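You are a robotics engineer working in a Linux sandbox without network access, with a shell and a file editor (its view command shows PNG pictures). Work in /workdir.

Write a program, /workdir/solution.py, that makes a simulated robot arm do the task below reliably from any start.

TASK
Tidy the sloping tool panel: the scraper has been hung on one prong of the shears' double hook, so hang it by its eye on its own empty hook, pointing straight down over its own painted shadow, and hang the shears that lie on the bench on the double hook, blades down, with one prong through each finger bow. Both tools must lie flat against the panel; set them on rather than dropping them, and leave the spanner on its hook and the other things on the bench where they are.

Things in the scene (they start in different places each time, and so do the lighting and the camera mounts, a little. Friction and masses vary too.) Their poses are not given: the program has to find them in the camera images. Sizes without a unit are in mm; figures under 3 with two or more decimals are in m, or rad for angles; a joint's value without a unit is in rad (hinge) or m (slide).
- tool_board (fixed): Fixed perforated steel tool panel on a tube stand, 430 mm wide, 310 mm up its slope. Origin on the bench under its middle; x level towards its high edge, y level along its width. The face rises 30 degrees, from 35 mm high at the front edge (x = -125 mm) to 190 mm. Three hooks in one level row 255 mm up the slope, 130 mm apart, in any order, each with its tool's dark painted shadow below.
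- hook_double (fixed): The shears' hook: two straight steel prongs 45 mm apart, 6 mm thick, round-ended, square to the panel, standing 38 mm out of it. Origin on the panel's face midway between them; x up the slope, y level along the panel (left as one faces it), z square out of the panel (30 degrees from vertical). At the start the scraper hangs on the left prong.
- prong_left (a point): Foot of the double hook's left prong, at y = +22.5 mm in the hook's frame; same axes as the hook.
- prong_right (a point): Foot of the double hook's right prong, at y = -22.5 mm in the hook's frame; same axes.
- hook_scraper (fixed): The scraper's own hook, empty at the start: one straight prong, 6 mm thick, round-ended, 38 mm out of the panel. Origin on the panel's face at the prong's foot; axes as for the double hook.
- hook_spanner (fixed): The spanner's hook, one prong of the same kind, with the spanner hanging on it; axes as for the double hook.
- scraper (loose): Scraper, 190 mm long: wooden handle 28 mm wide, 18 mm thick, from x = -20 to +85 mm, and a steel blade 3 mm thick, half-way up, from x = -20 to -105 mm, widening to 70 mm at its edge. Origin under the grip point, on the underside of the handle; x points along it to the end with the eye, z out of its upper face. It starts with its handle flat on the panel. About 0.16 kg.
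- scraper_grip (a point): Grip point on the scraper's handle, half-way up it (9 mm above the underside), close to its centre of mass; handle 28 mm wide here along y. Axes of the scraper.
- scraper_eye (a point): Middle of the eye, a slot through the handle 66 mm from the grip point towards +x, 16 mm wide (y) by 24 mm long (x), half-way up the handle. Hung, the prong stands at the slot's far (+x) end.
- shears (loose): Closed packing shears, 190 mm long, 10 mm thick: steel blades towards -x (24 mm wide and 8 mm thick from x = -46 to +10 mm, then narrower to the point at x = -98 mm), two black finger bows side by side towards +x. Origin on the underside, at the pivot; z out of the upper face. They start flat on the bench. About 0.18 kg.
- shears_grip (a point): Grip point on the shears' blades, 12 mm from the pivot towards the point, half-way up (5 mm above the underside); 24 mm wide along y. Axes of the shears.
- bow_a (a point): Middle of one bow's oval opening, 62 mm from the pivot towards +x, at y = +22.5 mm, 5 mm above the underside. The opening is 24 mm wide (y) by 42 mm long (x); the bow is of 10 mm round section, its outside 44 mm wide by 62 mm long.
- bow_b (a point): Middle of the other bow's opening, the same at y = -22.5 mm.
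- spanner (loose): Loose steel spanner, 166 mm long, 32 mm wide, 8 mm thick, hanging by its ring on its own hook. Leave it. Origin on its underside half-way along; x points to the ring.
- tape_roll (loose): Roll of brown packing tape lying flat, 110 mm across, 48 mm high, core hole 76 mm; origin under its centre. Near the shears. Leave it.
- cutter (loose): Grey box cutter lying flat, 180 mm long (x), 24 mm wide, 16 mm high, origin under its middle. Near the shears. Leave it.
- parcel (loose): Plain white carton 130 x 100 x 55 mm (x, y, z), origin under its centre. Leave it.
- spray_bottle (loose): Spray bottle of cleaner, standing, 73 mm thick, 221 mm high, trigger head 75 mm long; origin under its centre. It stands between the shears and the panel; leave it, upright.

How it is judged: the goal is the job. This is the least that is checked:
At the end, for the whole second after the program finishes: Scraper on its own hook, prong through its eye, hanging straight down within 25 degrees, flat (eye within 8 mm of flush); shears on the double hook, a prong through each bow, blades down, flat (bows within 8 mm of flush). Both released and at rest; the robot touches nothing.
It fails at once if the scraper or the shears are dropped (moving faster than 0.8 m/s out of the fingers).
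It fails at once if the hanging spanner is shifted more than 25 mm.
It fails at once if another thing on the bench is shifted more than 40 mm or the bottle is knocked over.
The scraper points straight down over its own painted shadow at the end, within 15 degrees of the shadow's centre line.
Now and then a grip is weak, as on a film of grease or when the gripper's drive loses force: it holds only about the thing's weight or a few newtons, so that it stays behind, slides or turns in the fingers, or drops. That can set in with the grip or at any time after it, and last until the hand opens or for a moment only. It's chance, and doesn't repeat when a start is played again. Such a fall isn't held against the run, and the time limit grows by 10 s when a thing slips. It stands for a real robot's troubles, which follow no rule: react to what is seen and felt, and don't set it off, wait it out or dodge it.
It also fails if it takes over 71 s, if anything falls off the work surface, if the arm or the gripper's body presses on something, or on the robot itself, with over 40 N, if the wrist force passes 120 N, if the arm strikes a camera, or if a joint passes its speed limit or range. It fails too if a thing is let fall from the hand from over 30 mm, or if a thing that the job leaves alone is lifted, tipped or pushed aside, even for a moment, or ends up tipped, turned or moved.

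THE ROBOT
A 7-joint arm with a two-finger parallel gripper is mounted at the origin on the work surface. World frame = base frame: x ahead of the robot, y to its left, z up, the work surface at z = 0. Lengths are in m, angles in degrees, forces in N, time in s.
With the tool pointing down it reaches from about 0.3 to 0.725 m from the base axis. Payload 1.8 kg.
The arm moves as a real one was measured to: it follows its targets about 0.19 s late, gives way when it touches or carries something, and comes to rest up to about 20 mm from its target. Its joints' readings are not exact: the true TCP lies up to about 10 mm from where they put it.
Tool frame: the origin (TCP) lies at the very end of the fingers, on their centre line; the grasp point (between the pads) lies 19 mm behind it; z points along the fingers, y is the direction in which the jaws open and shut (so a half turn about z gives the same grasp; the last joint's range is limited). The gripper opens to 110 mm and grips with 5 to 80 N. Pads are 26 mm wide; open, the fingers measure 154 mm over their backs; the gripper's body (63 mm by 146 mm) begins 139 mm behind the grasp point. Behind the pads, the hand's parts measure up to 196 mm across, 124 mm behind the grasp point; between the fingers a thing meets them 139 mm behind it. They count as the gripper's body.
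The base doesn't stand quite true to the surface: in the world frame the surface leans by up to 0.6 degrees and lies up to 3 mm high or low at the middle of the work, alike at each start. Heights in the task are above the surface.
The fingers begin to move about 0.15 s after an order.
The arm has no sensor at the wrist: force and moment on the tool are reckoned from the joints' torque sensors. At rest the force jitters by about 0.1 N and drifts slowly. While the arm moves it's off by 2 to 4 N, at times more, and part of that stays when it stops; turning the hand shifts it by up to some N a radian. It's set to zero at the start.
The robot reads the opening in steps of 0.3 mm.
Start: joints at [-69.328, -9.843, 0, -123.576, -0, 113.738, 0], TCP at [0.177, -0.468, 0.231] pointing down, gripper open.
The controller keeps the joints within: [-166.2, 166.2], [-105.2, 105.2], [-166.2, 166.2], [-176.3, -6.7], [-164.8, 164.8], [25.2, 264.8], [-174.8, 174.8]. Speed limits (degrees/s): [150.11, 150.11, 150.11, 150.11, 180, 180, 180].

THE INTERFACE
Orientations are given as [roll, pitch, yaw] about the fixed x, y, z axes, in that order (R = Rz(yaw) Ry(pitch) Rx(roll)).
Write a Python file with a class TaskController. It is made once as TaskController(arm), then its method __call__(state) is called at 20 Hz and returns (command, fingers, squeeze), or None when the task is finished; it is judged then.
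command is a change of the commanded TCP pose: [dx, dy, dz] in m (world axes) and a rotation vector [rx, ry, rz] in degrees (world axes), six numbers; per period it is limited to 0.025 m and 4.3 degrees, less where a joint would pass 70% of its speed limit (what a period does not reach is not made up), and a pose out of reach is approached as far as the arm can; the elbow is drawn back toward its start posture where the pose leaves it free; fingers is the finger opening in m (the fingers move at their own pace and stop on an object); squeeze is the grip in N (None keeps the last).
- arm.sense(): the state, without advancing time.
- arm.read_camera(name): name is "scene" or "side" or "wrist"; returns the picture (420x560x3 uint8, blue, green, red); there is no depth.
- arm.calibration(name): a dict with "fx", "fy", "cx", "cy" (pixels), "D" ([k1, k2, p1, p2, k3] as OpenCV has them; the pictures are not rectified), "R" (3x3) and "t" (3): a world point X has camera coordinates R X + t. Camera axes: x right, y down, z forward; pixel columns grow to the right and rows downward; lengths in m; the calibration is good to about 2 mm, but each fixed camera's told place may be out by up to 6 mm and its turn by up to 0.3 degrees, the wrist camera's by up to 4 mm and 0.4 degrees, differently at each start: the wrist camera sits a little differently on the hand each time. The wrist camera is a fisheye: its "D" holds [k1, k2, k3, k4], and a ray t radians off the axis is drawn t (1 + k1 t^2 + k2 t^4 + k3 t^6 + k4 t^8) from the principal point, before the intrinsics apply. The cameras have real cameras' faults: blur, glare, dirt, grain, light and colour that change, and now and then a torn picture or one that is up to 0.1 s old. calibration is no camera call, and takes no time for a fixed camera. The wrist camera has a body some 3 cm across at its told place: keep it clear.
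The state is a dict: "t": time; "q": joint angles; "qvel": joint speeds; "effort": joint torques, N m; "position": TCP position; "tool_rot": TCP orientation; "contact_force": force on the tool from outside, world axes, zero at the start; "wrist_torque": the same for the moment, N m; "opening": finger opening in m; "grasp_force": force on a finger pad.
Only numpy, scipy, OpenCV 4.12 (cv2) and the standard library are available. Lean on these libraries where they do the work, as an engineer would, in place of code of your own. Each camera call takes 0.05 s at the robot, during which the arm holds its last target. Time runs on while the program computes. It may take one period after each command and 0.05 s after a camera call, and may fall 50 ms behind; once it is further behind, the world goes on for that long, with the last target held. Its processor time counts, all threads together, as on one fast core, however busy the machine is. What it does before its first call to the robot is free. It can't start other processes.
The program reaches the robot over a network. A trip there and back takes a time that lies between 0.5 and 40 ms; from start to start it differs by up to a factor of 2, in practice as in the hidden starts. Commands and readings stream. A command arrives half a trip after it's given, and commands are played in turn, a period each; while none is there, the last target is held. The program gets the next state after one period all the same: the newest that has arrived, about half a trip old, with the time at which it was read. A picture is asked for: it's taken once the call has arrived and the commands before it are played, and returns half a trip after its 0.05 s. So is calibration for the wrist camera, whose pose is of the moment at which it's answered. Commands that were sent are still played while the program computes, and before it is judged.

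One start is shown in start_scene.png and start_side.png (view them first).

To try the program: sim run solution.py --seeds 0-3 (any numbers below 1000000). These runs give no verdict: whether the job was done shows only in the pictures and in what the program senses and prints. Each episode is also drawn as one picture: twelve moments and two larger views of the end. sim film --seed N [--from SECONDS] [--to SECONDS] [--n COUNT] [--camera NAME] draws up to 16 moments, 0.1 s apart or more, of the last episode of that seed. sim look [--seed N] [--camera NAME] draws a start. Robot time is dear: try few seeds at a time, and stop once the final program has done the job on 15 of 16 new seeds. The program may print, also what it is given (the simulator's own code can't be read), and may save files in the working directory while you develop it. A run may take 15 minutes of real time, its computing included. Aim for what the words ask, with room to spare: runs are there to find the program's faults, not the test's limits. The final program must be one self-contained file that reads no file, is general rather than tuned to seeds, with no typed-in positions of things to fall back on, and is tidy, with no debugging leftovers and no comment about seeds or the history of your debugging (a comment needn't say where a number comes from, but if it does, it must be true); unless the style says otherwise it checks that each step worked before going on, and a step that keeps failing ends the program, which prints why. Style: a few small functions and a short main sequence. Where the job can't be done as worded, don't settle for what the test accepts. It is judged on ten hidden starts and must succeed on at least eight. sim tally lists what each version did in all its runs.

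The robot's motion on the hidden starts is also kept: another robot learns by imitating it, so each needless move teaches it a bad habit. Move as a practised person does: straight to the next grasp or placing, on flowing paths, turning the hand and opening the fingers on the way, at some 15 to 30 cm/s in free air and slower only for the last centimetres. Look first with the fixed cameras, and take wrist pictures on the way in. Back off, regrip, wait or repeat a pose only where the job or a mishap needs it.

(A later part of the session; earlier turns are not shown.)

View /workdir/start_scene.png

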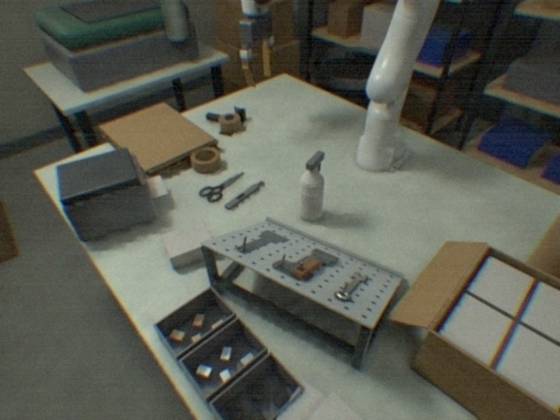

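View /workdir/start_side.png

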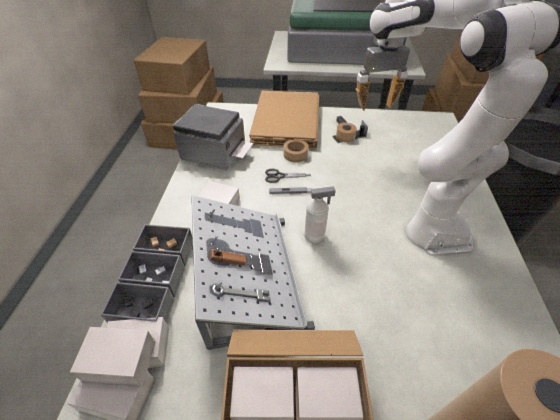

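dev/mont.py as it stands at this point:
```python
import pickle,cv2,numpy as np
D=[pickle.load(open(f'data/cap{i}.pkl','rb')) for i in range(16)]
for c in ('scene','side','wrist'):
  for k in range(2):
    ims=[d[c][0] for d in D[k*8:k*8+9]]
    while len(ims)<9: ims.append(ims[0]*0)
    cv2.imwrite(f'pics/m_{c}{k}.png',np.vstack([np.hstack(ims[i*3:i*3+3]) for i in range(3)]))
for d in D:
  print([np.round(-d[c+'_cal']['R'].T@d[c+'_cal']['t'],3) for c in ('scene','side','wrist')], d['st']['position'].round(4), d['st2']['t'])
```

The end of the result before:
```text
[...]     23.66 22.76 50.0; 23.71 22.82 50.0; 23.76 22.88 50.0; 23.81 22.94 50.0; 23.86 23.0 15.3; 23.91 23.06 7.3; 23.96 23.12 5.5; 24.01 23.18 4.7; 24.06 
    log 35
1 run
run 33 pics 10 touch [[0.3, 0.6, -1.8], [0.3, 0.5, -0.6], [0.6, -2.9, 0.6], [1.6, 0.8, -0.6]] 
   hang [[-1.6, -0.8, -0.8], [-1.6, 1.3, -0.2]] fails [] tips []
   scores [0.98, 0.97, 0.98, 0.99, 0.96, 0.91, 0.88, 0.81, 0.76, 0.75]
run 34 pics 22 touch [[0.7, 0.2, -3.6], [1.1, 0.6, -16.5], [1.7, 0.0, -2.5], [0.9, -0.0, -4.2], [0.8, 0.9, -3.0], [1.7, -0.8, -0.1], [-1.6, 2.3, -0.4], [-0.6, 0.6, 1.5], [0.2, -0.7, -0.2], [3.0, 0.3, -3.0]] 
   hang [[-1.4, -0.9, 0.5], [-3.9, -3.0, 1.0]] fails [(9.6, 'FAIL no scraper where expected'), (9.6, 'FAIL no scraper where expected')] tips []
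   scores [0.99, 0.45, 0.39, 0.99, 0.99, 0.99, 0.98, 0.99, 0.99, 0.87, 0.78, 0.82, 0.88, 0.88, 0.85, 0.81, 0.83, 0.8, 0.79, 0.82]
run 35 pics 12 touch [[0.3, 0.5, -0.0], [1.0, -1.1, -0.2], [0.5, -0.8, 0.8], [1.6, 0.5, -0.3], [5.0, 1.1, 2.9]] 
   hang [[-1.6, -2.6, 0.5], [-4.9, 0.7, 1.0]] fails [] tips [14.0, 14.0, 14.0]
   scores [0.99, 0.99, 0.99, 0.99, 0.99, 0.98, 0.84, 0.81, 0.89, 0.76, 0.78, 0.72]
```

```bash
cd /workdir && md5sum solution.py && wc -l solution.py && sim run solution.py --seeds 200-207 2>&1 | tail -60
```

```bash
cd /workdir && cat solution.py
```

```text
388c8d47e9ce0dc54241b23a6aab2f9d  solution.py
794 solution.py
seed 200: ran (26.2 s, 0.12 s of it while the program computed)
  peaks (forces smoothed over 0.04 s; joint_speed as a share of its limit): {'wrist_N': 12.65, 'joint_speed': 0.32}
  printed:
    done: both tools were seen hanging on their hooks
seed 201: ran (26.85 s, 0.28 s of it while the program computed)
  peaks (forces smoothed over 0.04 s; joint_speed as a share of its limit): {'wrist_N': 12.1, 'joint_speed': 0.34}
  printed:
    done: both tools were seen hanging on their hooks
seed 202: ran (25.84 s, 0.12 s of it while the program computed)
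  peaks (forces smoothed over 0.04 s; joint_speed as a share of its limit): {'wrist_N': 15.62, 'joint_speed': 0.34}
  printed:
    done: both tools were seen hanging on their hooks
seed 203: ran (31.72 s, 0.25 s of it while the program computed)
  peaks (forces smoothed over 0.04 s; joint_speed as a share of its limit): {'wrist_N': 11.86, 'joint_speed': 0.33}
  printed:
    18.0 s: the shears slipped from the fingers
    done: both tools were seen hanging on their hooks
seed 204: ran (27.8 s, 0.18 s of it while the program computed)
  peaks (forces smoothed over 0.04 s; joint_speed as a share of its limit): {'wrist_N': 13.91, 'joint_speed': 0.49}
  printed:
    done: both tools were seen hanging on their hooks
seed 205: ran (28.3 s, 0.18 s of it while the program computed)
  peaks (forces smoothed over 0.04 s; joint_speed as a share of its limit): {'wrist_N': 11.52, 'joint_speed': 0.37}
  printed:
    done: both tools were seen hanging on their hooks
seed 206: ran (28.16 s, 0.29 s of it while the program computed)
  peaks (forces smoothed over 0.04 s; joint_speed as a share of its limit): {'wrist_N': 14.23, 'joint_speed': 0.35}
  printed:
    done: both tools were seen hanging on their hooks
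seed 207: ran (26.92 s, 0.26 s of it while the program computed)
  peaks (forces smoothed over 0.04 s; joint_speed as a share of its limit): {'wrist_N': 14.22, 'joint_speed': 0.34}
  printed:
    done: both tools were seen hanging on their hooks
seed 200 drawn, picture: /workdir/pics/film_80_200.png
seed 201 drawn, picture: /workdir/pics/film_80_201.png
seed 202 drawn, picture: /workdir/pics/film_80_202.png
seed 203 drawn, picture: /workdir/pics/film_80_203.png
seed 204 drawn, picture: /workdir/pics/film_80_204.png
seed 205 drawn, picture: /workdir/pics/film_80_205.png
seed 206 drawn, picture: /workdir/pics/film_80_206.png
seed 207 drawn, picture: /workdir/pics/film_80_207.png
8 run
```

```text
"""Tidy the tool panel: move the scraper to its own hook, then hang the shears.

The fixed cameras give the rough layout. Near each goal the wrist camera measures the
panel (by its grid of holes) and the tool in one picture, so that the errors of the arm
and of the camera mount cancel. Heights are found by touch.

Poses are 4x4 matrices, lengths are in m and angles in rad. The panel's frame lies on
its face, in the middle of the low edge: x up the slope, y to the left, z out of it.
"""
from collections import deque
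from collections.abc import Callable
from contextlib import suppress
from dataclasses import dataclass
from itertools import combinations

import cv2
import numpy as np
from numpy.linalg import inv, norm
from scipy.interpolate import BSpline
from scipy.optimize import least_squares
from scipy.spatial.transform import Rotation

cv2.setNumThreads(1)

PERIOD = 0.05
SLOPE = np.radians(30)
PANEL_AREA = ((0.0, 0.31), (-0.215, 0.215))
WORK_AREA = ((0.05, 0.8), (-0.7, 0.7))
HOLE_PITCH, HOLE_GRID = 0.038, np.array([8, 11])
FIRST_HOLE = np.array([0.155, 0.0]) - HOLE_PITCH * (HOLE_GRID - 1) / 2
HOOK_X, HOOK_YS = 0.255, (-0.13, 0.0, 0.13)
PRONG_Y, PRONG_LENGTH = 0.0225, 0.038

CRUISE_HEIGHT = 0.30      # clears the 221 mm bottle with a tool in the hand
HOVER = 0.08              # height over a surface at which an approach begins
FAST, NEAR, SLOW, CREEP = 0.28, 0.10, 0.055, 0.03    # m/s
TURN_RATE, TILT_RATE = np.radians((65, 25))
WRIST_RANGE = np.radians(165)    # keeps the last joint off its limits
OPEN = 0.056              # finger opening on the way in and out
FIRM, LIGHT = 50, 12      # grip in N; a light one lets a tool pivot
MAX_TIP = np.radians(18)  # a tool tipped further in the fingers is laid down and taken anew
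ATTEMPTS = 6
HAND_BOXES = np.array([   # fingers, body and camera in the hand's frame: low and high corners
    [(-0.015, -0.055, 0.0), (0.015, 0.055, 0.143)],
    [(-0.032, -0.098, 0.143), (0.032, 0.098, 0.3)],
    [(0.032, -0.03, 0.2), (0.095, 0.03, 0.3)]])


class Mishap(Exception):
    """A step did not work."""


# ---------------------------------------------------------------- geometry

def pose(x=0.0, y=0.0, z=0.0, yaw=0.0, pitch=0.0, roll=0.0):
    T = np.eye(4)
    T[:3, :3] = Rotation.from_euler("ZYX", (yaw, pitch, roll)).as_matrix()
    T[:3, 3] = x, y, z
    return T


BENCH = pose()
POINT_DOWN = pose(roll=np.pi)


def apply(T, points):
    return np.asarray(points) @ T[:3, :3].T + T[:3, 3]


def heading(T):
    return np.arctan2(T[1, 0], T[0, 0])


def wrap(angle):
    return (angle + np.pi) % (2 * np.pi) - np.pi


def panel_pose(x, y, yaw):
    """The panel's frame for a stand at (x, y) on the bench."""
    return pose(x, y, 0, yaw) @ pose(-0.125, 0, 0.035, pitch=-SLOPE)


def hand_coords(T):
    """A hand pose as six numbers, its yaw counted the way the last joint can turn."""
    yaw, pitch, roll = Rotation.from_matrix(T[:3, :3]).as_euler("ZYX")
    bearing = np.arctan2(T[1, 3], T[0, 3])
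    yaw = bearing + np.clip(wrap(yaw - bearing), -WRIST_RANGE, WRIST_RANGE)
    return np.r_[T[:3, 3], yaw, pitch, roll]


def leaned(T, towards, angle):
    """The pose with its z axis tilted by `angle` towards a level direction."""
    axis = np.array([-towards[1], towards[0], 0]) / norm(towards[:2])
    T = T.copy()
    T[:3, :3] = Rotation.from_rotvec(axis * angle).as_matrix() @ T[:3, :3]
    return T


def clears(hand, bottle):
    """Whether the hand keeps off the bottle standing at (x, y)."""
    axis = apply(inv(hand), [(*bottle, z) for z in np.linspace(0, 0.195, 14)])[:, None]
    return norm(axis - np.clip(axis, HAND_BOXES[:, 0], HAND_BOXES[:, 1]), axis=2).min() > 0.048


def hand_pose(state):
    """The hand's frame: at the TCP, z pointing back up the fingers, x towards the camera."""
    return pose(*state["position"], *np.radians(state["tool_rot"])[::-1]) @ POINT_DOWN


# ---------------------------------------------------------------- pictures

class View:
    """A picture with the lens and the pose of the camera that took it."""

    def __init__(self, image, calibration, camera=None):
        c = calibration
        self.K = np.array([[c["fx"], 0, c["cx"]], [0, c["fy"], c["cy"]], [0, 0, 1]])
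        self.D = np.asarray(c["D"], float)
        self.lens = cv2.fisheye if len(self.D) == 4 else cv2
        self.camera = camera_pose(c) if camera is None else camera
        blue, green, red = cv2.split(image.astype(np.float32))
        self.dark = -np.log(blue + green + red + 60)
        self.warm = (red - blue) / (red + blue + 30)

    def project(self, points):
        local = apply(inv(self.camera), points).reshape(-1, 1, 3)
        return self.lens.projectPoints(local, np.zeros(3), np.zeros(3), self.K, self.D)[0][:, 0]

    def rays(self, pixels):
        flat = self.lens.undistortPoints(pixels.reshape(-1, 1, 2), self.K, self.D)[:, 0]
        return np.c_[flat, np.ones(len(flat))] @ self.camera[:3, :3].T

    def plan(self, channel, plane, area, step):
        """A channel seen square on to a plane: columns along its x, rows along its y."""
        (x0, x1), (y0, y1) = area
        to_ray = (inv(self.camera) @ plane)[:3, [0, 1, 3]] @ [[step, 0, x0], [0, step, y0], [0, 0, 1]]
        size = round((x1 - x0) / step) + 1, round((y1 - y0) / step) + 1
        maps = self.lens.initUndistortRectifyMap(self.K, self.D, inv(to_ray), np.eye(3), size, cv2.CV_32FC1)
        return cv2.remap(getattr(self, channel), *maps, cv2.INTER_LINEAR, borderMode=cv2.BORDER_REPLICATE)


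def camera_pose(calibration):
    T = np.eye(4)
    T[:3, :3], T[:3, 3] = calibration["R"], calibration["t"]
    return inv(T)


def grown(area, margin):
    return tuple((low - margin, high + margin) for low, high in area)


def find_spots(dark, radius):
    """Sub-pixel centres of small dark spots."""
    half = round(2.8 * radius)
    bell = cv2.getGaussianKernel(2 * half + 1, radius, cv2.CV_32F)
    spot = bell @ bell.T - (bell @ bell.T).mean()
    dark = dark - dark.mean()
    shape = cv2.matchTemplate(dark, spot, cv2.TM_CCOEFF_NORMED)
    depth = cv2.matchTemplate(dark, spot, cv2.TM_CCORR) * np.ptp(spot) / (spot ** 2).sum()
    peaks = (depth == cv2.dilate(depth, np.ones((5, 5)))) & (shape > 0.62) & (depth > 0.08)
    y, x = np.array(np.nonzero(peaks[1:-1, 1:-1])) + 1
    if len(x) < 15:
        raise Mishap("the panel's holes are not to be seen")

    def vertex(before, after):
        return (after - before) / (4 * depth[y, x] - 2 * (before + after) + 1e-9)

    return np.c_[x + vertex(depth[y, x - 1], depth[y, x + 1]),
                 y + vertex(depth[y - 1, x], depth[y + 1, x])] + half


def regularity(slants, heights):
    """How well rays of these slants fall on the holes' pitch, for each camera height over the panel."""
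    return abs(np.exp(2j * np.pi / HOLE_PITCH * heights[:, None, None] * slants).sum(1)).prod(1)


def lay_grid(points, pull=0.0):
    """Lay the grid of holes over spots in the panel's plane, drawn by `pull` to where it is expected.

    Returns which spots are holes, the holes they are, and the lead over the next best laying.
    """
    cells = (points - FIRST_HOLE) / HOLE_PITCH
    phase = np.angle(np.exp(2j * np.pi * cells).sum(0)) / (2 * np.pi)
    index = np.round(cells - phase).astype(int)
    on_grid = norm(cells - phase - index, axis=1) < 0.22
    if on_grid.sum() < 15:
        raise Mishap("the panel's holes are not to be seen")
    low = index.min(0) - HOLE_GRID
    seen = np.zeros(index.max(0) - low + HOLE_GRID + 1, np.float32)
    seen[tuple((index[on_grid] - low).T)] = 1
    votes = cv2.matchTemplate(seen, np.ones(HOLE_GRID, np.float32), cv2.TM_CCORR)
    shifts = np.indices(votes.shape).reshape(2, -1).T + low
    votes = votes.ravel() - pull * norm(shifts + phase, axis=1)
    second, best = np.argsort(votes)[-2:]
    index -= shifts[best]
    is_hole = on_grid & ((index >= 0) & (index < HOLE_GRID)).all(1)
    holes = np.c_[FIRST_HOLE + HOLE_PITCH * index[is_hole], np.zeros(is_hole.sum())]
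    return is_hole, holes, votes[best] - votes[second]


def find_panel(view):
    """The stand's (x, y, yaw) from one fixed camera, and how sure that is."""
    pixels = find_spots(view.dark, 1.1)
    rays, eye = view.rays(pixels), view.camera[:3, 3]
    distances = np.arange(0.3, 0.9, 0.015)
    best = (-1,)
    for yaw in np.radians(np.arange(-75, 76, 1.5)):
        to_panel = inv(panel_pose(0, 0, yaw))
        local = rays @ to_panel[:3, :3].T
        slants = local[:, :2] / -local[:, 2:]
        scores = regularity(slants, apply(to_panel, eye)[2] + distances * np.sin(SLOPE))
        if scores.max() > best[0]:
            best = scores.max(), yaw, distances[scores.argmax()], slants
    _, yaw, distance, slants = best
    stand = distance * np.cos(yaw), distance * np.sin(yaw), yaw
    eye = apply(inv(panel_pose(*stand)), eye)
    points = eye[:2] + eye[2] * slants
    near = norm(points, axis=1) < 1.0
    is_hole, holes, lead = lay_grid(points[near])
    pixels = pixels[near][is_hole]
    fit = least_squares(lambda s: (view.project(apply(panel_pose(*s), holes)) - pixels).ravel(),
                        stand, loss="soft_l1", f_scale=0.5)
    return fit.x, lead


def refine_panel(view, panel):
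    """The panel's pose as the wrist camera sees it."""
    area, step = grown(PANEL_AREA, 0.05), 0.002
    points = find_spots(view.plan("dark", panel, area, step), 1.9) * step + np.array(area)[:, 0]
    eye = (inv(panel) @ view.camera)[:3, 3]
    slants, heights = (points - eye[:2]) / eye[2], eye[2] + np.arange(-0.03, 0.03, 0.002)
    is_hole, holes, lead = lay_grid(eye[:2] + heights[regularity(slants, heights).argmax()] * slants, pull=4.0)
    pixels = view.project(apply(panel, np.c_[points[is_hole], holes[:, 2]]))
    fit = least_squares(lambda p: (view.project(apply(panel @ pose(*p), holes)) - pixels).ravel(),
                        np.zeros(6), loss="soft_l1", f_scale=0.3, xtol=1e-4, ftol=1e-4)
    if lead < 0.5 or np.median(abs(fit.fun)) > 0.4 or norm(fit.x[3:]) > np.radians(4):
        raise Mishap("the wrist picture does not fit the panel")
    return panel @ pose(*fit.x)


def find_hooks(views, panel):
    """The y of the double hook (the wooden handle is on it) and of the scraper's (a wide shadow)."""
    def level(channel, y, z, area):
        return np.mean([np.median(v.plan(channel, panel @ pose(0, y, z), area, 0.004)) for v in views])

    wood = {y: level("warm", y + PRONG_Y, SCRAPER.top, ((0.17, 0.23), (-0.008, 0.008))) for y in HOOK_YS}
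    double = max(wood, key=wood.get)
    shadow = {y: level("dark", y, 0, ((0.08, 0.1), (-0.03, 0.03)))
              - level("dark", y, 0, ((0.03, 0.055), (-0.03, 0.03))) for y in HOOK_YS if y != double}
    if wood[double] - np.median(list(wood.values())) < 0.05 or np.ptp(list(shadow.values())) < 0.08:
        raise Mishap("the hooks cannot be told apart")
    return double, max(shadow, key=shadow.get)


def find_bottle(views, panel):
    """The bottle's (x, y), by its head: dark in both views at its height, in front of the panel."""
    level, area, step = pose(*panel[:2, 3], 0.205, heading(panel)), ((-0.25, -0.06), (-0.28, 0.28)), 0.004
    plans = [v.plan("dark", level, grown(area, 10 * step), step) for v in views]
    blobs = [cv2.GaussianBlur(cv2.morphologyEx(p, cv2.MORPH_TOPHAT, np.ones((21, 21))), (0, 0), 4) for p in plans]
    cell = cv2.minMaxLoc(np.min(blobs, axis=0)[10:-10, 10:-10])[3]
    return apply(level, (*(np.array(area)[:, 0] + step * np.array(cell)), 0))[:2]


# ---------------------------------------------------------------- tools

def scraper_shape(x, y):
    handle = (x > -0.02) & (x < 0.085) & (abs(y) < 0.014)
    eye = (abs(x - 0.066) < 0.012) & (abs(y) < 0.008)
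    return 1.0 * (handle & ~eye)


def shears_shape(x, y):
    def oval(length, width):
        return np.hypot((x - 0.062) / length, (abs(y) - PRONG_Y) / width) < 0.5

    blades = (x > -0.098) & (x < 0.01) & (abs(y) < np.interp(x, (-0.098, -0.046), (0.004, 0.012)))
    shanks = (x > 0) & (x < 0.04) & (abs(abs(y) - 0.48 * x) < 0.0045)
    return np.maximum(0.2 * blades, (shanks | oval(0.061, 0.042)) & ~oval(0.041, 0.023))


@dataclass
class Tool:
    name: str
    shape: Callable       # how strongly each (x, y) of the tool shows in `channel`, at the height `top`
    channel: str
    top: float
    stroke_mm: int        # patches wider than this are background
    head: tuple           # the area that the fingers never hide
    sure: float           # least correlation with it that counts as seeing the tool
    alike: tuple          # the poses, in its own frame, in which it looks the same from afar
    grip_x: float
    width: float          # between the pads
    thread_x: float       # the prong's place in the opening while threading, where there is most room
    rest_x: float         # and when letting go, just short of where the tool will hang

    def template(self, area, step, yaw=0.0, middle=0.0):
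        x, y = np.meshgrid(*(np.arange(low - step / 3, high + step / 2, step / 3) for low, high in area))
        cos, sin = np.cos(yaw), np.sin(yaw)
        fine = self.shape(cos * x + sin * y + middle, cos * y - sin * x).astype(np.float32)
        return cv2.GaussianBlur(fine, (0, 0), 3 * max(0.0018 / step, 0.7))[1::3, 1::3].copy()


SCRAPER = Tool("scraper", scraper_shape, "warm", top=0.018, stroke_mm=41,
               head=((0.02, 0.097), (-0.024, 0.024)), sure=0.78, alike=(pose(), pose(0.065, yaw=np.pi)),
               grip_x=0.0, width=0.028, thread_x=0.067, rest_x=0.073)
SHEARS = Tool("shears", shears_shape, "dark", top=0.006, stroke_mm=23,
              head=((0.018, 0.1), (-0.052, 0.052)), sure=0.58, alike=(pose(),),
              grip_x=-0.012, width=0.024, thread_x=0.064, rest_x=0.077)


def match_tool(view, tool, guesses, reach):
    """The best fit of the tool's head within `reach` of any guessed pose: (score, pose)."""
    step, fits = 0.001, []
    template = tool.template(tool.head, step)
    for guess in guesses:
        plan = view.plan(tool.channel, guess @ pose(z=tool.top), grown(tool.head, reach), step)
        plan = cv2.morphologyEx(cv2.GaussianBlur(plan, (0, 0), 1.8), cv2.MORPH_TOPHAT,
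                                np.ones((tool.stroke_mm, tool.stroke_mm)))
        _, score, _, corner = cv2.minMaxLoc(cv2.matchTemplate(plan, template, cv2.TM_CCOEFF_NORMED))
        fits.append((score, corner, plan, guess))
    _, corner, plan, guess = max(fits, key=lambda fit: fit[0])
    warp = np.float32([[1, 0, corner[0]], [0, 1, corner[1]]])
    criteria = cv2.TERM_CRITERIA_COUNT | cv2.TERM_CRITERIA_EPS, 15, 1e-4
    try:
        score, warp = cv2.findTransformECC(template, plan, warp, cv2.MOTION_EUCLIDEAN, criteria, None, 1)
    except cv2.error:
        return 0.0, guess
    origin = np.array(tool.head)[:, 0]
    return score, guess @ pose(*(origin - reach + step * warp[:, 2]), 0, heading(warp)) @ pose(*-origin)


def is_seen(tool, score, found, expected):
    """Whether a fit can be trusted. A smear on the lens weakens it, so less will do at the expected place."""
< truncated lines 334-470 >
...done() and self.state["t"] < end:
            yield self.step(self.aim)

    def line_up(self, goal, tolerance):
        """Wait until the hand has come onto the goal's z axis and stays there."""
        offsets = deque(maxlen=3)

        def on_axis():
            offsets.append(norm(self.offset(goal)[:2]))
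            return len(offsets) == 3 and max(offsets) < tolerance

        yield from self.wait(2.0, on_axis)

    def lower(self, legs, goal):
        """Go along (pose, speed) legs and on past `goal` until something bears the hand.

        Returns the hand's height over the goal at the touch.
        """
        self.contact = goal[:3, 2]
        forces, heights = deque(maxlen=16), deque(maxlen=3)
        for leg, speed in [*legs, (goal @ pose(z=-0.04), CREEP)]:
            for aim in self.line(leg, speed):
                forces.append(self.contact @ self.state["contact_force"])
                heights.append(self.offset(goal)[2])
                push = forces[-1] - np.median(list(forces)[:6])
                if push > 12 or (push > 3.5 and heights[0] - heights[-1] < 0.001):
                    self.stop_here()
                    return heights[-1]
                yield self.step(aim)
        raise Mishap("no surface felt where it should be")

    def rise(self, height):
        """Draw the hand back along the fingers, gently at first."""
        base, self.contact = pose(*self.aim), np.zeros(3)
        yield from self.move(base @ pose(z=0.014), 0.07)
        yield from self.move(base @ pose(z=height), 0.15)

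    def set_fingers(self, opening):
        """Open or close until the fingers have stopped."""
        self.fingers, self.squeeze, self.holding = opening, FIRM, None
        openings = deque(maxlen=3)
        earliest = self.state["t"] + 0.35

        def stopped():
            openings.append(self.state["opening"])
            return self.state["t"] > earliest and np.ptp(openings) < 0.001

        yield from self.wait(1.5, stopped)

    def wrist_view(self):
        """A wrist picture and the hand's pose when it was taken."""
        hand = hand_pose(self.arm.sense())
        image = self.arm.read_camera("wrist")
        self.state = self.arm.sense()
        return View(image, self.lens, hand @ self.mount), hand

    def fixed_views(self):
        return [View(self.arm.read_camera(name), self.arm.calibration(name)) for name in ("side", "scene")]


# ---------------------------------------------------------------- the job

def insist(look, tries=3):
    """Call `look` again if it fails, since a single picture can be spoilt."""
    for _ in range(tries - 1):
        with suppress(Mishap):
            return look()
    return look()


def is_sloping(T):
    return T[2, 2] < np.cos(SLOPE / 3)


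class Job:
    def __init__(self, robot):
        self.robot, self.start = robot, robot.hand
        self.panel, self.bottle = None, None
        self.tool, self.hook_y = None, None    # the tool in turn and its hook
        self.home, self.place = None, None     # where it lay at first, and where it was last seen lying
        self.ways = [pose()]                   # the ways round it may lie there
        self.awkward = False                   # it cannot be taken squarely there
        self.held = None                       # its pose in the hand

    def run(self):
        double_y, single_y, shears = insist(self.survey)
        scraper = self.panel @ pose(HOOK_X - SCRAPER.rest_x, double_y + PRONG_Y)
        yield from self.tidy(SCRAPER, scraper, single_y)
        yield from self.tidy(SHEARS, shears, double_y)
        yield from self.robot.wait(0.5)
        print("done: both tools were seen hanging on their hooks")

    def tidy(self, tool, place, hook_y):
        self.tool, self.hook_y, self.home, self.place = tool, hook_y, None, place
        for attempt in range(ATTEMPTS):
            try:
                if attempt:
                    yield from self.free_hand()
                    yield from self.find_again()
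                yield from self.approach()
                if not self.hangs():
                    yield from self.pick()
                    yield from self.thread()
                    yield from self.let_go()
                return
            except Mishap as mishap:
                print(f"{self.robot.state['t']:.1f} s: {mishap}")
        yield from self.free_hand()
        raise Mishap(f"the {tool.name} could not be hung in {ATTEMPTS} attempts")

    # looking

    def survey(self):
        """Find the panel, the order of its hooks, the bottle and the shears with the fixed cameras."""
        views, stands = self.robot.fixed_views(), []
        for view in views:
            with suppress(Mishap):
                stands.append(find_panel(view))
        if not stands:
            raise Mishap("the panel was not found")
        surest, _ = max(stands, key=lambda stand: stand[1])
        self.panel = panel_pose(*np.mean([s for s, _ in stands if norm(s - surest) < 0.018], axis=0))
        self.bottle = find_bottle(views, self.panel)
        score, shears = search_tool(views, SHEARS, BENCH, WORK_AREA)
        if score < 0.55:
            raise Mishap("the shears were not found")
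        return *find_hooks(views, self.panel), shears

    def see_lying(self):
        view, _ = self.robot.wrist_view()
        if is_sloping(self.place):
            before, self.panel = self.panel, refine_panel(view, self.panel)
            self.place = self.panel @ inv(before) @ self.place
        self.place = find_lying(view, self.tool, [self.place @ way for way in self.ways])
        self.ways = [pose()]
        if self.home is None:
            self.home = self.place

    def see_held(self):
        view, hand = self.robot.wrist_view()
        self.held = find_held(view, self.tool, hand, self.held)

    def see_hook(self):
        """Measure the panel and the held tool in the same picture."""
        view, hand = self.robot.wrist_view()
        self.panel = refine_panel(view, self.panel)
        self.held = find_held(view, self.tool, hand, self.held)

    def see_lost(self, near):
        """Look for the tool on the panel, and on the bench around the point `near`."""
        views = [self.robot.wrist_view()[0], *self.robot.fixed_views()]
        score, place = search_tool(views, self.tool, self.panel, grown(PANEL_AREA, 0.02))
        bench_score, bench_place = search_tool(views, self.tool, BENCH, [(c - 0.33, c + 0.33) for c in near[:2]])
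        x, y, _ = apply(inv(pose(*self.panel[:2, 3], 0, heading(self.panel))) @ bench_place, (0.02, 0, 0))
        under_panel = -0.03 < x < 0.27 and abs(y) < PANEL_AREA[1][1]
        if bench_score > score and not under_panel:
            score, place = bench_score, bench_place
        if score < 0.59:
            raise Mishap(f"the {self.tool.name} could not be found again")
        self.awkward = is_sloping(place) and apply(inv(self.panel) @ place, (0.03, 0, 0))[0] < 0.075
        if self.awkward:    # it rides on the lip of the panel's low edge
            place = leaned(place @ pose(z=0.006), self.panel[:3, 0], SLOPE / 2)
        self.ways = self.tool.alike
        self.place = max((place @ way for way in self.ways), key=lambda T: T[:3, 0] @ self.robot.hand[:3, 0])

    def grasp(self):
        """The hand's pose to take the tool where it lies, leaning away from the bottle if it must."""
        for lean in np.radians((0, 10, -10, 20, -20, 30, -30)):
            grasp = self.place @ pose(self.tool.grip_x, pitch=lean)
            if clears(grasp, self.bottle):
                self.awkward |= lean != 0
                return grasp
        raise Mishap(f"the {self.tool.name} cannot be reached without touching the bottle")

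    def over_hook(self, height, down=0.0):
        """The hand's pose that holds the tool level with the panel, over its hook and `down` the slope."""
        return self.panel @ pose(HOOK_X - self.tool.thread_x - down, self.hook_y, height) @ inv(self.held)

    def hangs(self):
        on_panel = inv(self.panel) @ self.place
        prong = apply(inv(on_panel), (HOOK_X, self.hook_y, 0))
        return (abs(heading(on_panel)) < np.radians(10)
                and abs(prong[0] - self.tool.thread_x) < 0.022 and norm(prong[1:]) < 0.011)

    # moving

    def travel(self, goal, top=CRUISE_HEIGHT, watch=False):
        """Go to a hover pose: directly if it is close or along the panel, else over the top.

        With `watch`, the held tool is checked after the lift and before the descent.
        """
        robot = self.robot
        here = pose(*robot.aim)
        close = norm(goal[:2, 3] - here[:2, 3]) < 0.06 and goal[:3, 0] @ here[:3, 0] > 0.8
        if close or (is_sloping(here) and is_sloping(goal) and not self.awkward):
            yield from robot.move(goal, 0.2)
            return
        aims = robot.arc(goal, top)
        for left, aim in zip(range(len(aims), 0, -1), aims):
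            yield robot.step(aim)
            if watch and left in (len(aims) - 5, 12):
                insist(self.see_held, 2)

    def approach(self):
        """Come in over the tool and see exactly where it lies."""
        robot = self.robot
        for _ in range(2):    # once more if it proves to lie the other way round
            grasp = self.grasp()
            yield from self.travel(grasp @ pose(z=HOVER + 0.01))
            yield from robot.move(grasp @ pose(z=0.055), NEAR)
            yield from robot.wait(1.0, lambda: norm(robot.offset(grasp)) < HOVER + 0.005)
            insist(self.see_lying)
            if self.place[:3, 0] @ grasp[:3, 0] > 0:
                return
        raise Mishap(f"it is not clear which way the {self.tool.name} lies")

    def pick(self):
        """Set the fingertips down on either side of the tool, grip it and lift it clear."""
        robot, tool, grasp = self.robot, self.tool, self.grasp()
        yield from robot.move(grasp @ pose(z=0.032), NEAR)
        yield from robot.line_up(grasp, 0.007)
        if (yield from robot.lower([(grasp @ pose(z=0.012), SLOW)], grasp)) > 0.022:
            raise Mishap(f"the fingers met something above the {tool.name}")
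        yield from robot.set_fingers(0.0)
        if not -0.011 < robot.state["opening"] - tool.width < 0.004:
            raise Mishap(f"the fingers did not close on the {tool.name}")
        robot.holding, self.held = tool, pose(-tool.grip_x)
        yield from robot.rise(HOVER if is_sloping(self.place) else 0.04)
        if self.awkward:
            raise Mishap(f"the {tool.name} had to be taken askew and must be laid down first")

    def sight(self):
        """Bring the held tool's opening right over the ends of the prongs."""
        robot = self.robot
        yield from robot.move(self.over_hook(PRONG_LENGTH + 0.02), SLOW)
        yield from robot.wait(0.5, lambda: robot.speed < 0.08)
        insist(self.see_hook)
        for _ in range(3):
            goal = self.over_hook(PRONG_LENGTH + 0.011)
            yield from robot.move(goal, SLOW)
            yield from robot.line_up(goal, 0.003)
            insist(self.see_hook)
            if norm(robot.offset(self.over_hook(PRONG_LENGTH + 0.011))[:2]) < 0.004:
                return
        raise Mishap(f"the {self.tool.name} could not be lined up with the hook")

    def thread(self):
        """Carry the tool to its hook and slide it down the prongs until it lies on the panel."""
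        robot, tool = self.robot, self.tool
        yield from self.travel(self.over_hook(HOVER), watch=True)
        for _ in range(2):
            yield from self.sight()
            settle = tool.rest_x - tool.thread_x
            path = self.over_hook(PRONG_LENGTH + 0.005), self.over_hook(0.02), self.over_hook(0.005, settle)
            height = yield from robot.lower([(leg, SLOW) for leg in path], self.over_hook(0, settle))
            if height < 0.009:
                return
            print(f"{robot.state['t']:.1f} s: the {tool.name} caught on the hook")
            yield from robot.rise(max(0.015, PRONG_LENGTH + 0.02 - height))
        raise Mishap(f"the {tool.name} would not go over the hook")

    def let_go(self):
        """Open, draw back and check that the tool hangs."""
        self.place = self.panel @ pose(HOOK_X - self.tool.rest_x, self.hook_y)
        yield from self.robot.set_fingers(OPEN)
        yield from self.robot.rise(HOVER)
        insist(self.see_lying)
        if not self.hangs():
            raise Mishap(f"the {self.tool.name} did not come to hang straight on the hook")

    # after a mishap

    def lay_down(self):
        """Lay a badly held tool flat: the scraper below its hook, the shears where they first lay."""
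        robot, tool = self.robot, self.tool
        self.place = self.panel @ pose(0.135, self.hook_y) if tool is SCRAPER else self.home
        grasp = self.place @ pose(tool.grip_x)
        # Drooping bows touch first; the hand swings down about them, the tool pivoting in a light grip.
        swing = 0.104 if tool is SHEARS else 0.0
        yield from self.travel(grasp @ pose(swing, 0, max(swing + 0.02, HOVER)), CRUISE_HEIGHT + swing / 2)
        self.awkward = False
        robot.squeeze = LIGHT
        for angle in np.radians((75, 55, 35, 20)):
            yield from robot.move(grasp @ pose(swing * (1 - np.cos(angle)), 0, 0.104 * np.sin(angle)), NEAR)
        yield from robot.lower([(grasp @ pose(z=0.01), SLOW)], grasp)
        yield from robot.set_fingers(OPEN)

    def free_hand(self):
        """Empty the hand, bring it up to the hover height and let the tool come to rest."""
        robot = self.robot
        yield from self.lay_down() if robot.holding else robot.set_fingers(OPEN)
        robot.contact = np.zeros(3)
        hand = pose(*robot.aim)
        height = (inv(self.panel if is_sloping(hand) or self.awkward else BENCH) @ hand)[2, 3]
        if height < HOVER - 0.015:
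            yield from robot.rise(HOVER - height)
        yield from robot.wait(0.7)

    def find_again(self):
        """Find out where the tool lies now: where it lay, or else with all three cameras."""
        near = self.robot.hand[:3, 3]
        if norm(self.robot.offset(self.place)) < 0.2 and not self.awkward:
            with suppress(Mishap):
                return insist(self.see_lying, 2)
        with suppress(Mishap):
            return self.see_lost(near)
        yield from self.travel(self.start)    # out of the fixed cameras' way
        yield from self.robot.wait(1.0, lambda: self.robot.speed < 0.05)
        insist(lambda: self.see_lost(near), 2)


class TaskController:
    def __init__(self, arm):
        self.arm, self.robot, self.commands = arm, None, None

    def __call__(self, state):
        if self.robot is None:
            self.robot = Robot(self.arm, state)
            self.commands = Job(self.robot).run()
        self.robot.state = state
        try:
            return next(self.commands, None)
        except Mishap as mishap:
            print(f"giving up: {mishap}")
            return None
```

```bash
cd /workdir && sim run solution.py --seeds 208-215 2>&1 | tail -60
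cat > dev/mont.py <<'E'
import sys,glob,cv2,os,numpy as np
seeds=range(int(sys.argv[1]),int(sys.argv[2])+1)
A=[];B=[]
for s in seeds:
    f=max(glob.glob(f'pics/film_*_{s}.png'),key=os.path.getmtime)
    im=cv2.imread(f)
    a=cv2.resize(im[815:965,170:430],None,fx=1.5,fy=1.5); cv2.putText(a,str(s),(4,18),0,0.6,(0,0,255),2); A.append(a)
    b=cv2.resize(np.hstack([im[50:170,70:200],im[500:620,970:1100]]),None,fx=1.6,fy=1.6); cv2.putText(b,str(s),(4,18),0,0.6,(0,0,255),2); B.append(b)
for L,n in((A,'mA'),(B,'mB')):
    cv2.imwrite(f'pics/{n}.png',np.vstack([np.hstack(L[i:i+4]) for i in range(0,len(L),4)]))
E
python3 dev/mont.py 200 215
```

View /workdir/pics/mA.png

View /workdir/pics/mB.png

```text
seed 208: ran (27.12 s, 0.25 s of it while the program computed)
  peaks (forces smoothed over 0.04 s; joint_speed as a share of its limit): {'wrist_N': 12.76, 'joint_speed': 0.32}
  printed:
    done: both tools were seen hanging on their hooks
seed 209: ran (28.05 s, 0.19 s of it while the program computed)
  peaks (forces smoothed over 0.04 s; joint_speed as a share of its limit): {'wrist_N': 14.04, 'joint_speed': 0.47}
  printed:
    done: both tools were seen hanging on their hooks
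seed 210: ran (27.49 s, 0.17 s of it while the program computed)
  peaks (forces smoothed over 0.04 s; joint_speed as a share of its limit): {'wrist_N': 11.35, 'joint_speed': 0.33}
  printed:
    done: both tools were seen hanging on their hooks
seed 211: ran (27.24 s, 0.22 s of it while the program computed)
  peaks (forces smoothed over 0.04 s; joint_speed as a share of its limit): {'wrist_N': 10.68, 'joint_speed': 0.3}
  printed:
    done: both tools were seen hanging on their hooks
seed 212: ran (27.76 s, 0.19 s of it while the program computed)
  peaks (forces smoothed over 0.04 s; joint_speed as a share of its limit): {'wrist_N': 12.42, 'joint_speed': 0.35}
  printed:
    done: both tools were seen hanging on their hooks
seed 213: ran (27.8 s, 0.18 s of it while the program computed)
  peaks (forces smoothed over 0.04 s; joint_speed as a share of its limit): {'wrist_N': 12.91, 'joint_speed': 0.44}
  printed:
    done: both tools were seen hanging on their hooks
seed 214: ran (26.87 s, 0.11 s of it while the program computed)
  peaks (forces smoothed over 0.04 s; joint_speed as a share of its limit): {'wrist_N': 12.59, 'joint_speed': 0.33}
  printed:
    done: both tools were seen hanging on their hooks
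seed 215: ran (27.96 s, 0.24 s of it while the program computed)
  peaks (forces smoothed over 0.04 s; joint_speed as a share of its limit): {'wrist_N': 13.18, 'joint_speed': 0.34}
  printed:
    done: both tools were seen hanging on their hooks
seed 208 drawn, picture: /workdir/pics/film_88_208.png
seed 209 drawn, picture: /workdir/pics/film_88_209.png
seed 210 drawn, picture: /workdir/pics/film_88_210.png
seed 211 drawn, picture: /workdir/pics/film_88_211.png
seed 212 drawn, picture: /workdir/pics/film_88_212.png
seed 213 drawn, picture: /workdir/pics/film_88_213.png
seed 214 drawn, picture: /workdir/pics/film_88_214.png
seed 215 drawn, picture: /workdir/pics/film_88_215.png
8 run
```

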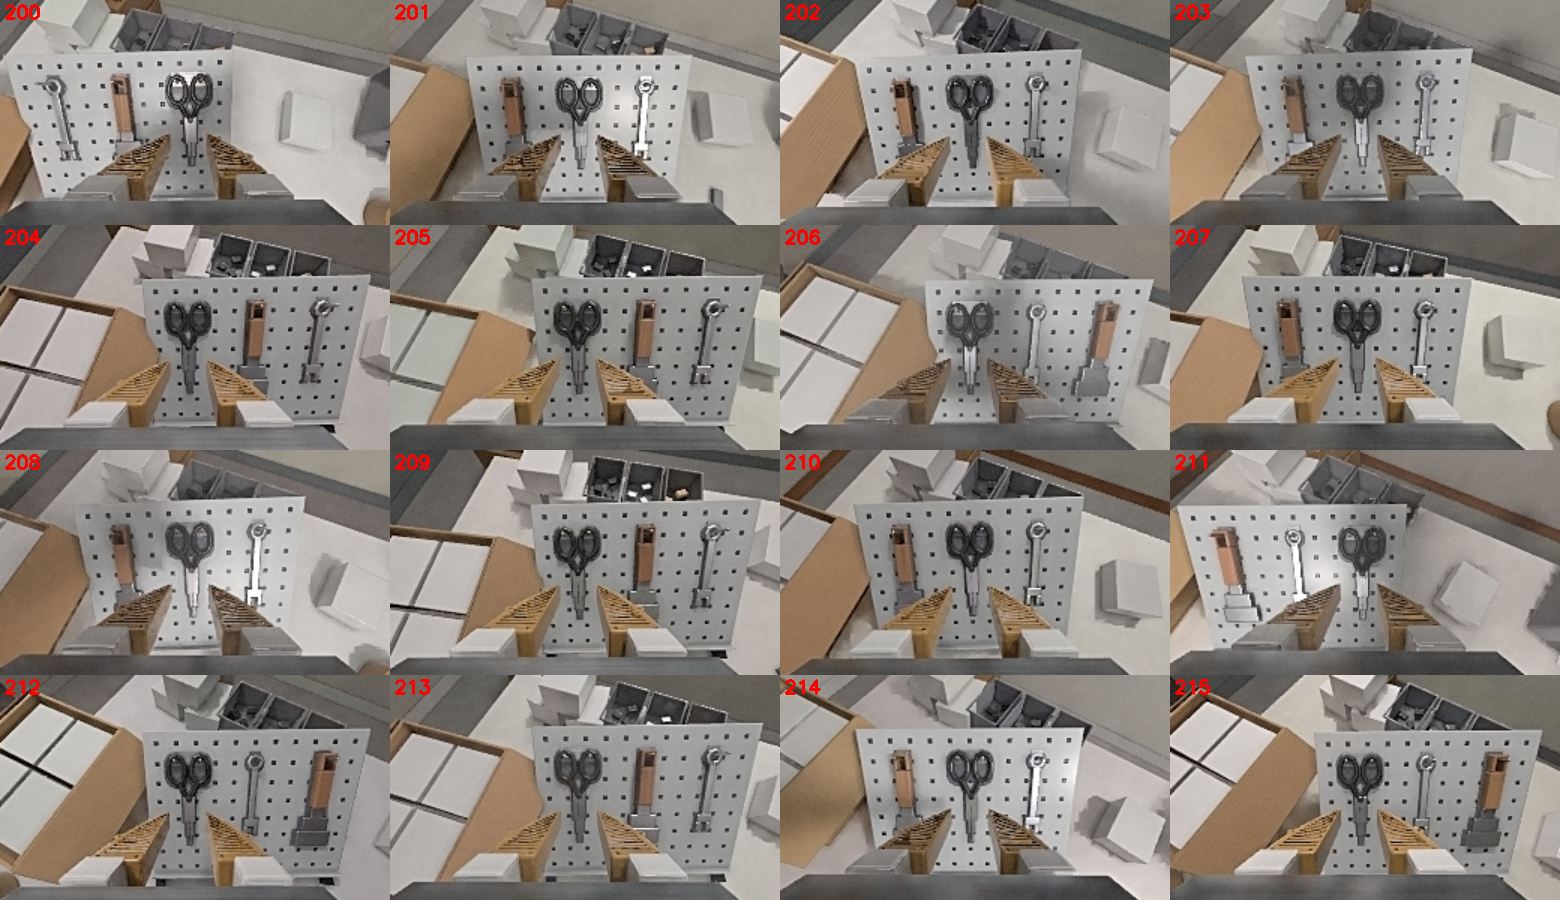

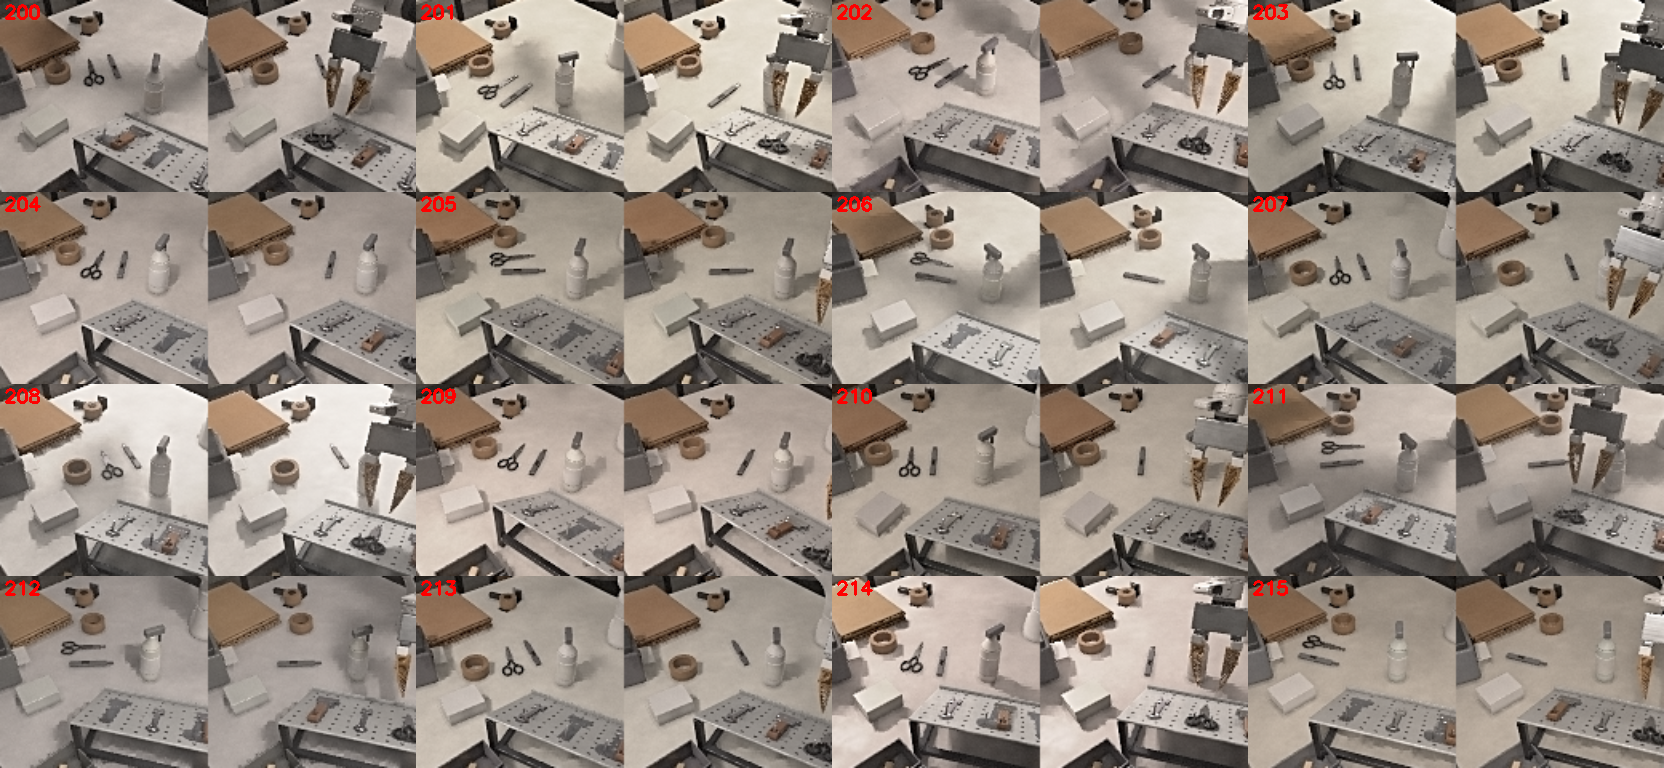

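```bash
cd /workdir && sim film --seed 203 --from 16.5 --to 24 --n 16 --camera wrist; sim tally | tail -30; md5sum solution.py; cp "$(ls -t pics/*203*.png | head -1)" pics/last.png
```

View /workdir/pics/last.png

```text
picture: /workdir/pics/part_6_203.png
versions 1-7: 37 runs
version 8, dev/logged.py: 3 runs, on seeds 16-18; peak wrist force 75 N, highest fall 79 mm, largest shift of a thing to be left alone 51 mm
version 9, dev/logged.py: 4 runs, on seeds 17-20; peak wrist force 22 N, highest fall 76 mm, largest shift of a thing to be left alone 0 mm
version 10, dev/logged.py: 2 runs, on seeds 21-22; peak wrist force 13 N, highest fall 0 mm, largest shift of a thing to be left alone 0 mm
version 11, dev/logged.py: 3 runs, on seeds 23-25; peak wrist force 29 N, highest fall 106 mm, largest shift of a thing to be left alone 24 mm
version 12, dev/logged.py: 2 runs, on seeds 21-22; peak wrist force 12 N, highest fall 168 mm, largest shift of a thing to be left alone 0 mm
version 13, solution.py: 16 runs, on seeds 100-115; peak wrist force 14 N, highest fall 0 mm, largest shift of a thing to be left alone 0 mm
version 14, dev/logged.py: 1 runs, on seeds 109; peak wrist force 12 N, highest fall 0 mm, largest shift of a thing to be left alone 0 mm
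version 15, dev/logged.py: 1 runs, on seeds 17; peak wrist force 12 N, highest fall 85 mm, largest shift of a thing to be left alone 0 mm
version 16, dev/logged.py: 1 runs, on seeds 109; peak wrist force 12 N, highest fall 0 mm, largest shift of a thing to be left alone 0 mm
version 17, dev/logged.py: 1 runs, on seeds 17; peak wrist force 13 N, highest fall 87 mm, largest shift of a thing to be left alone 0 mm
version 18, dev/logged.py: 1 runs, on seeds 22; peak wrist force 12 N, highest fall 0 mm, largest shift of a thing to be left alone 0 mm
version 19, solution.py as it stands: 16 runs, on seeds 200-215; peak wrist force 16 N, highest fall 0 mm, largest shift of a thing to be left alone 0 mm
388c8d47e9ce0dc54241b23a6aab2f9d  solution.py
```

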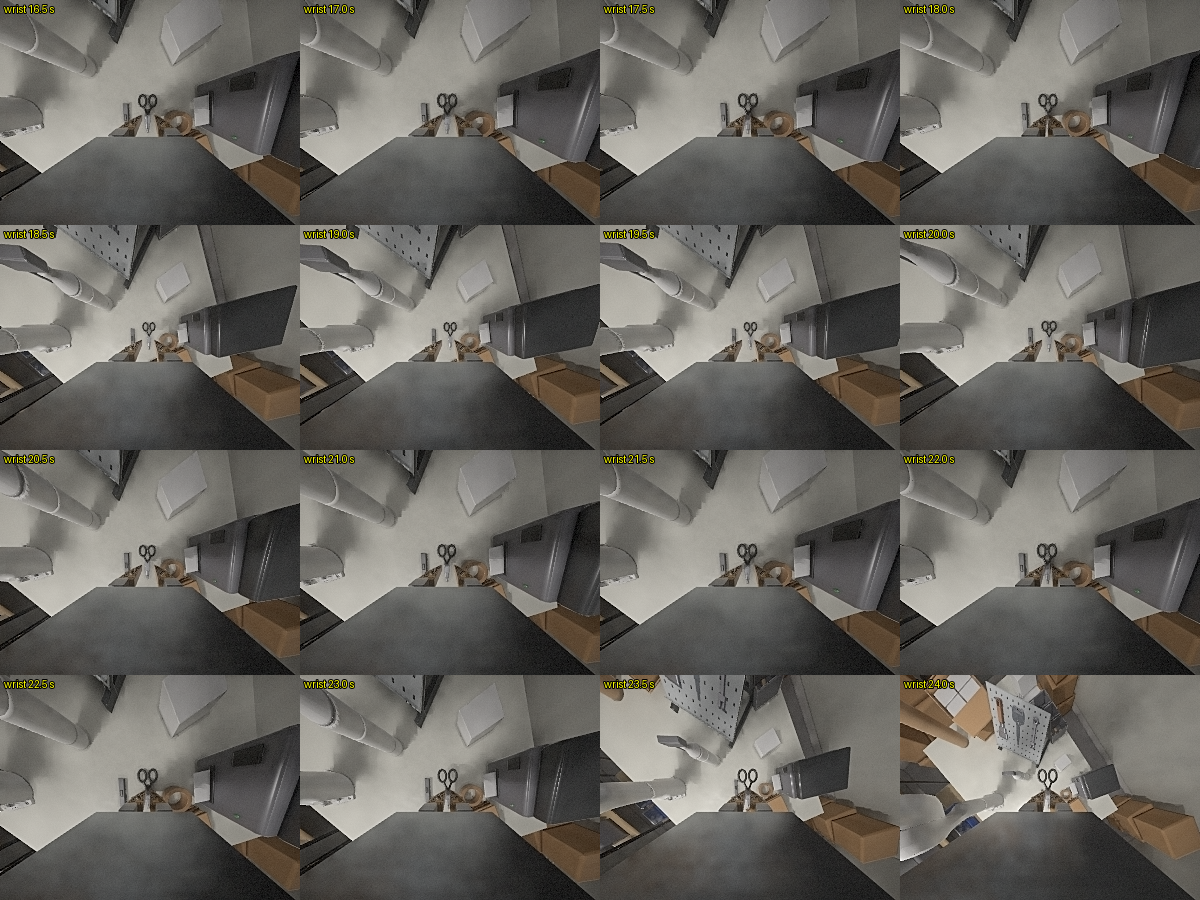

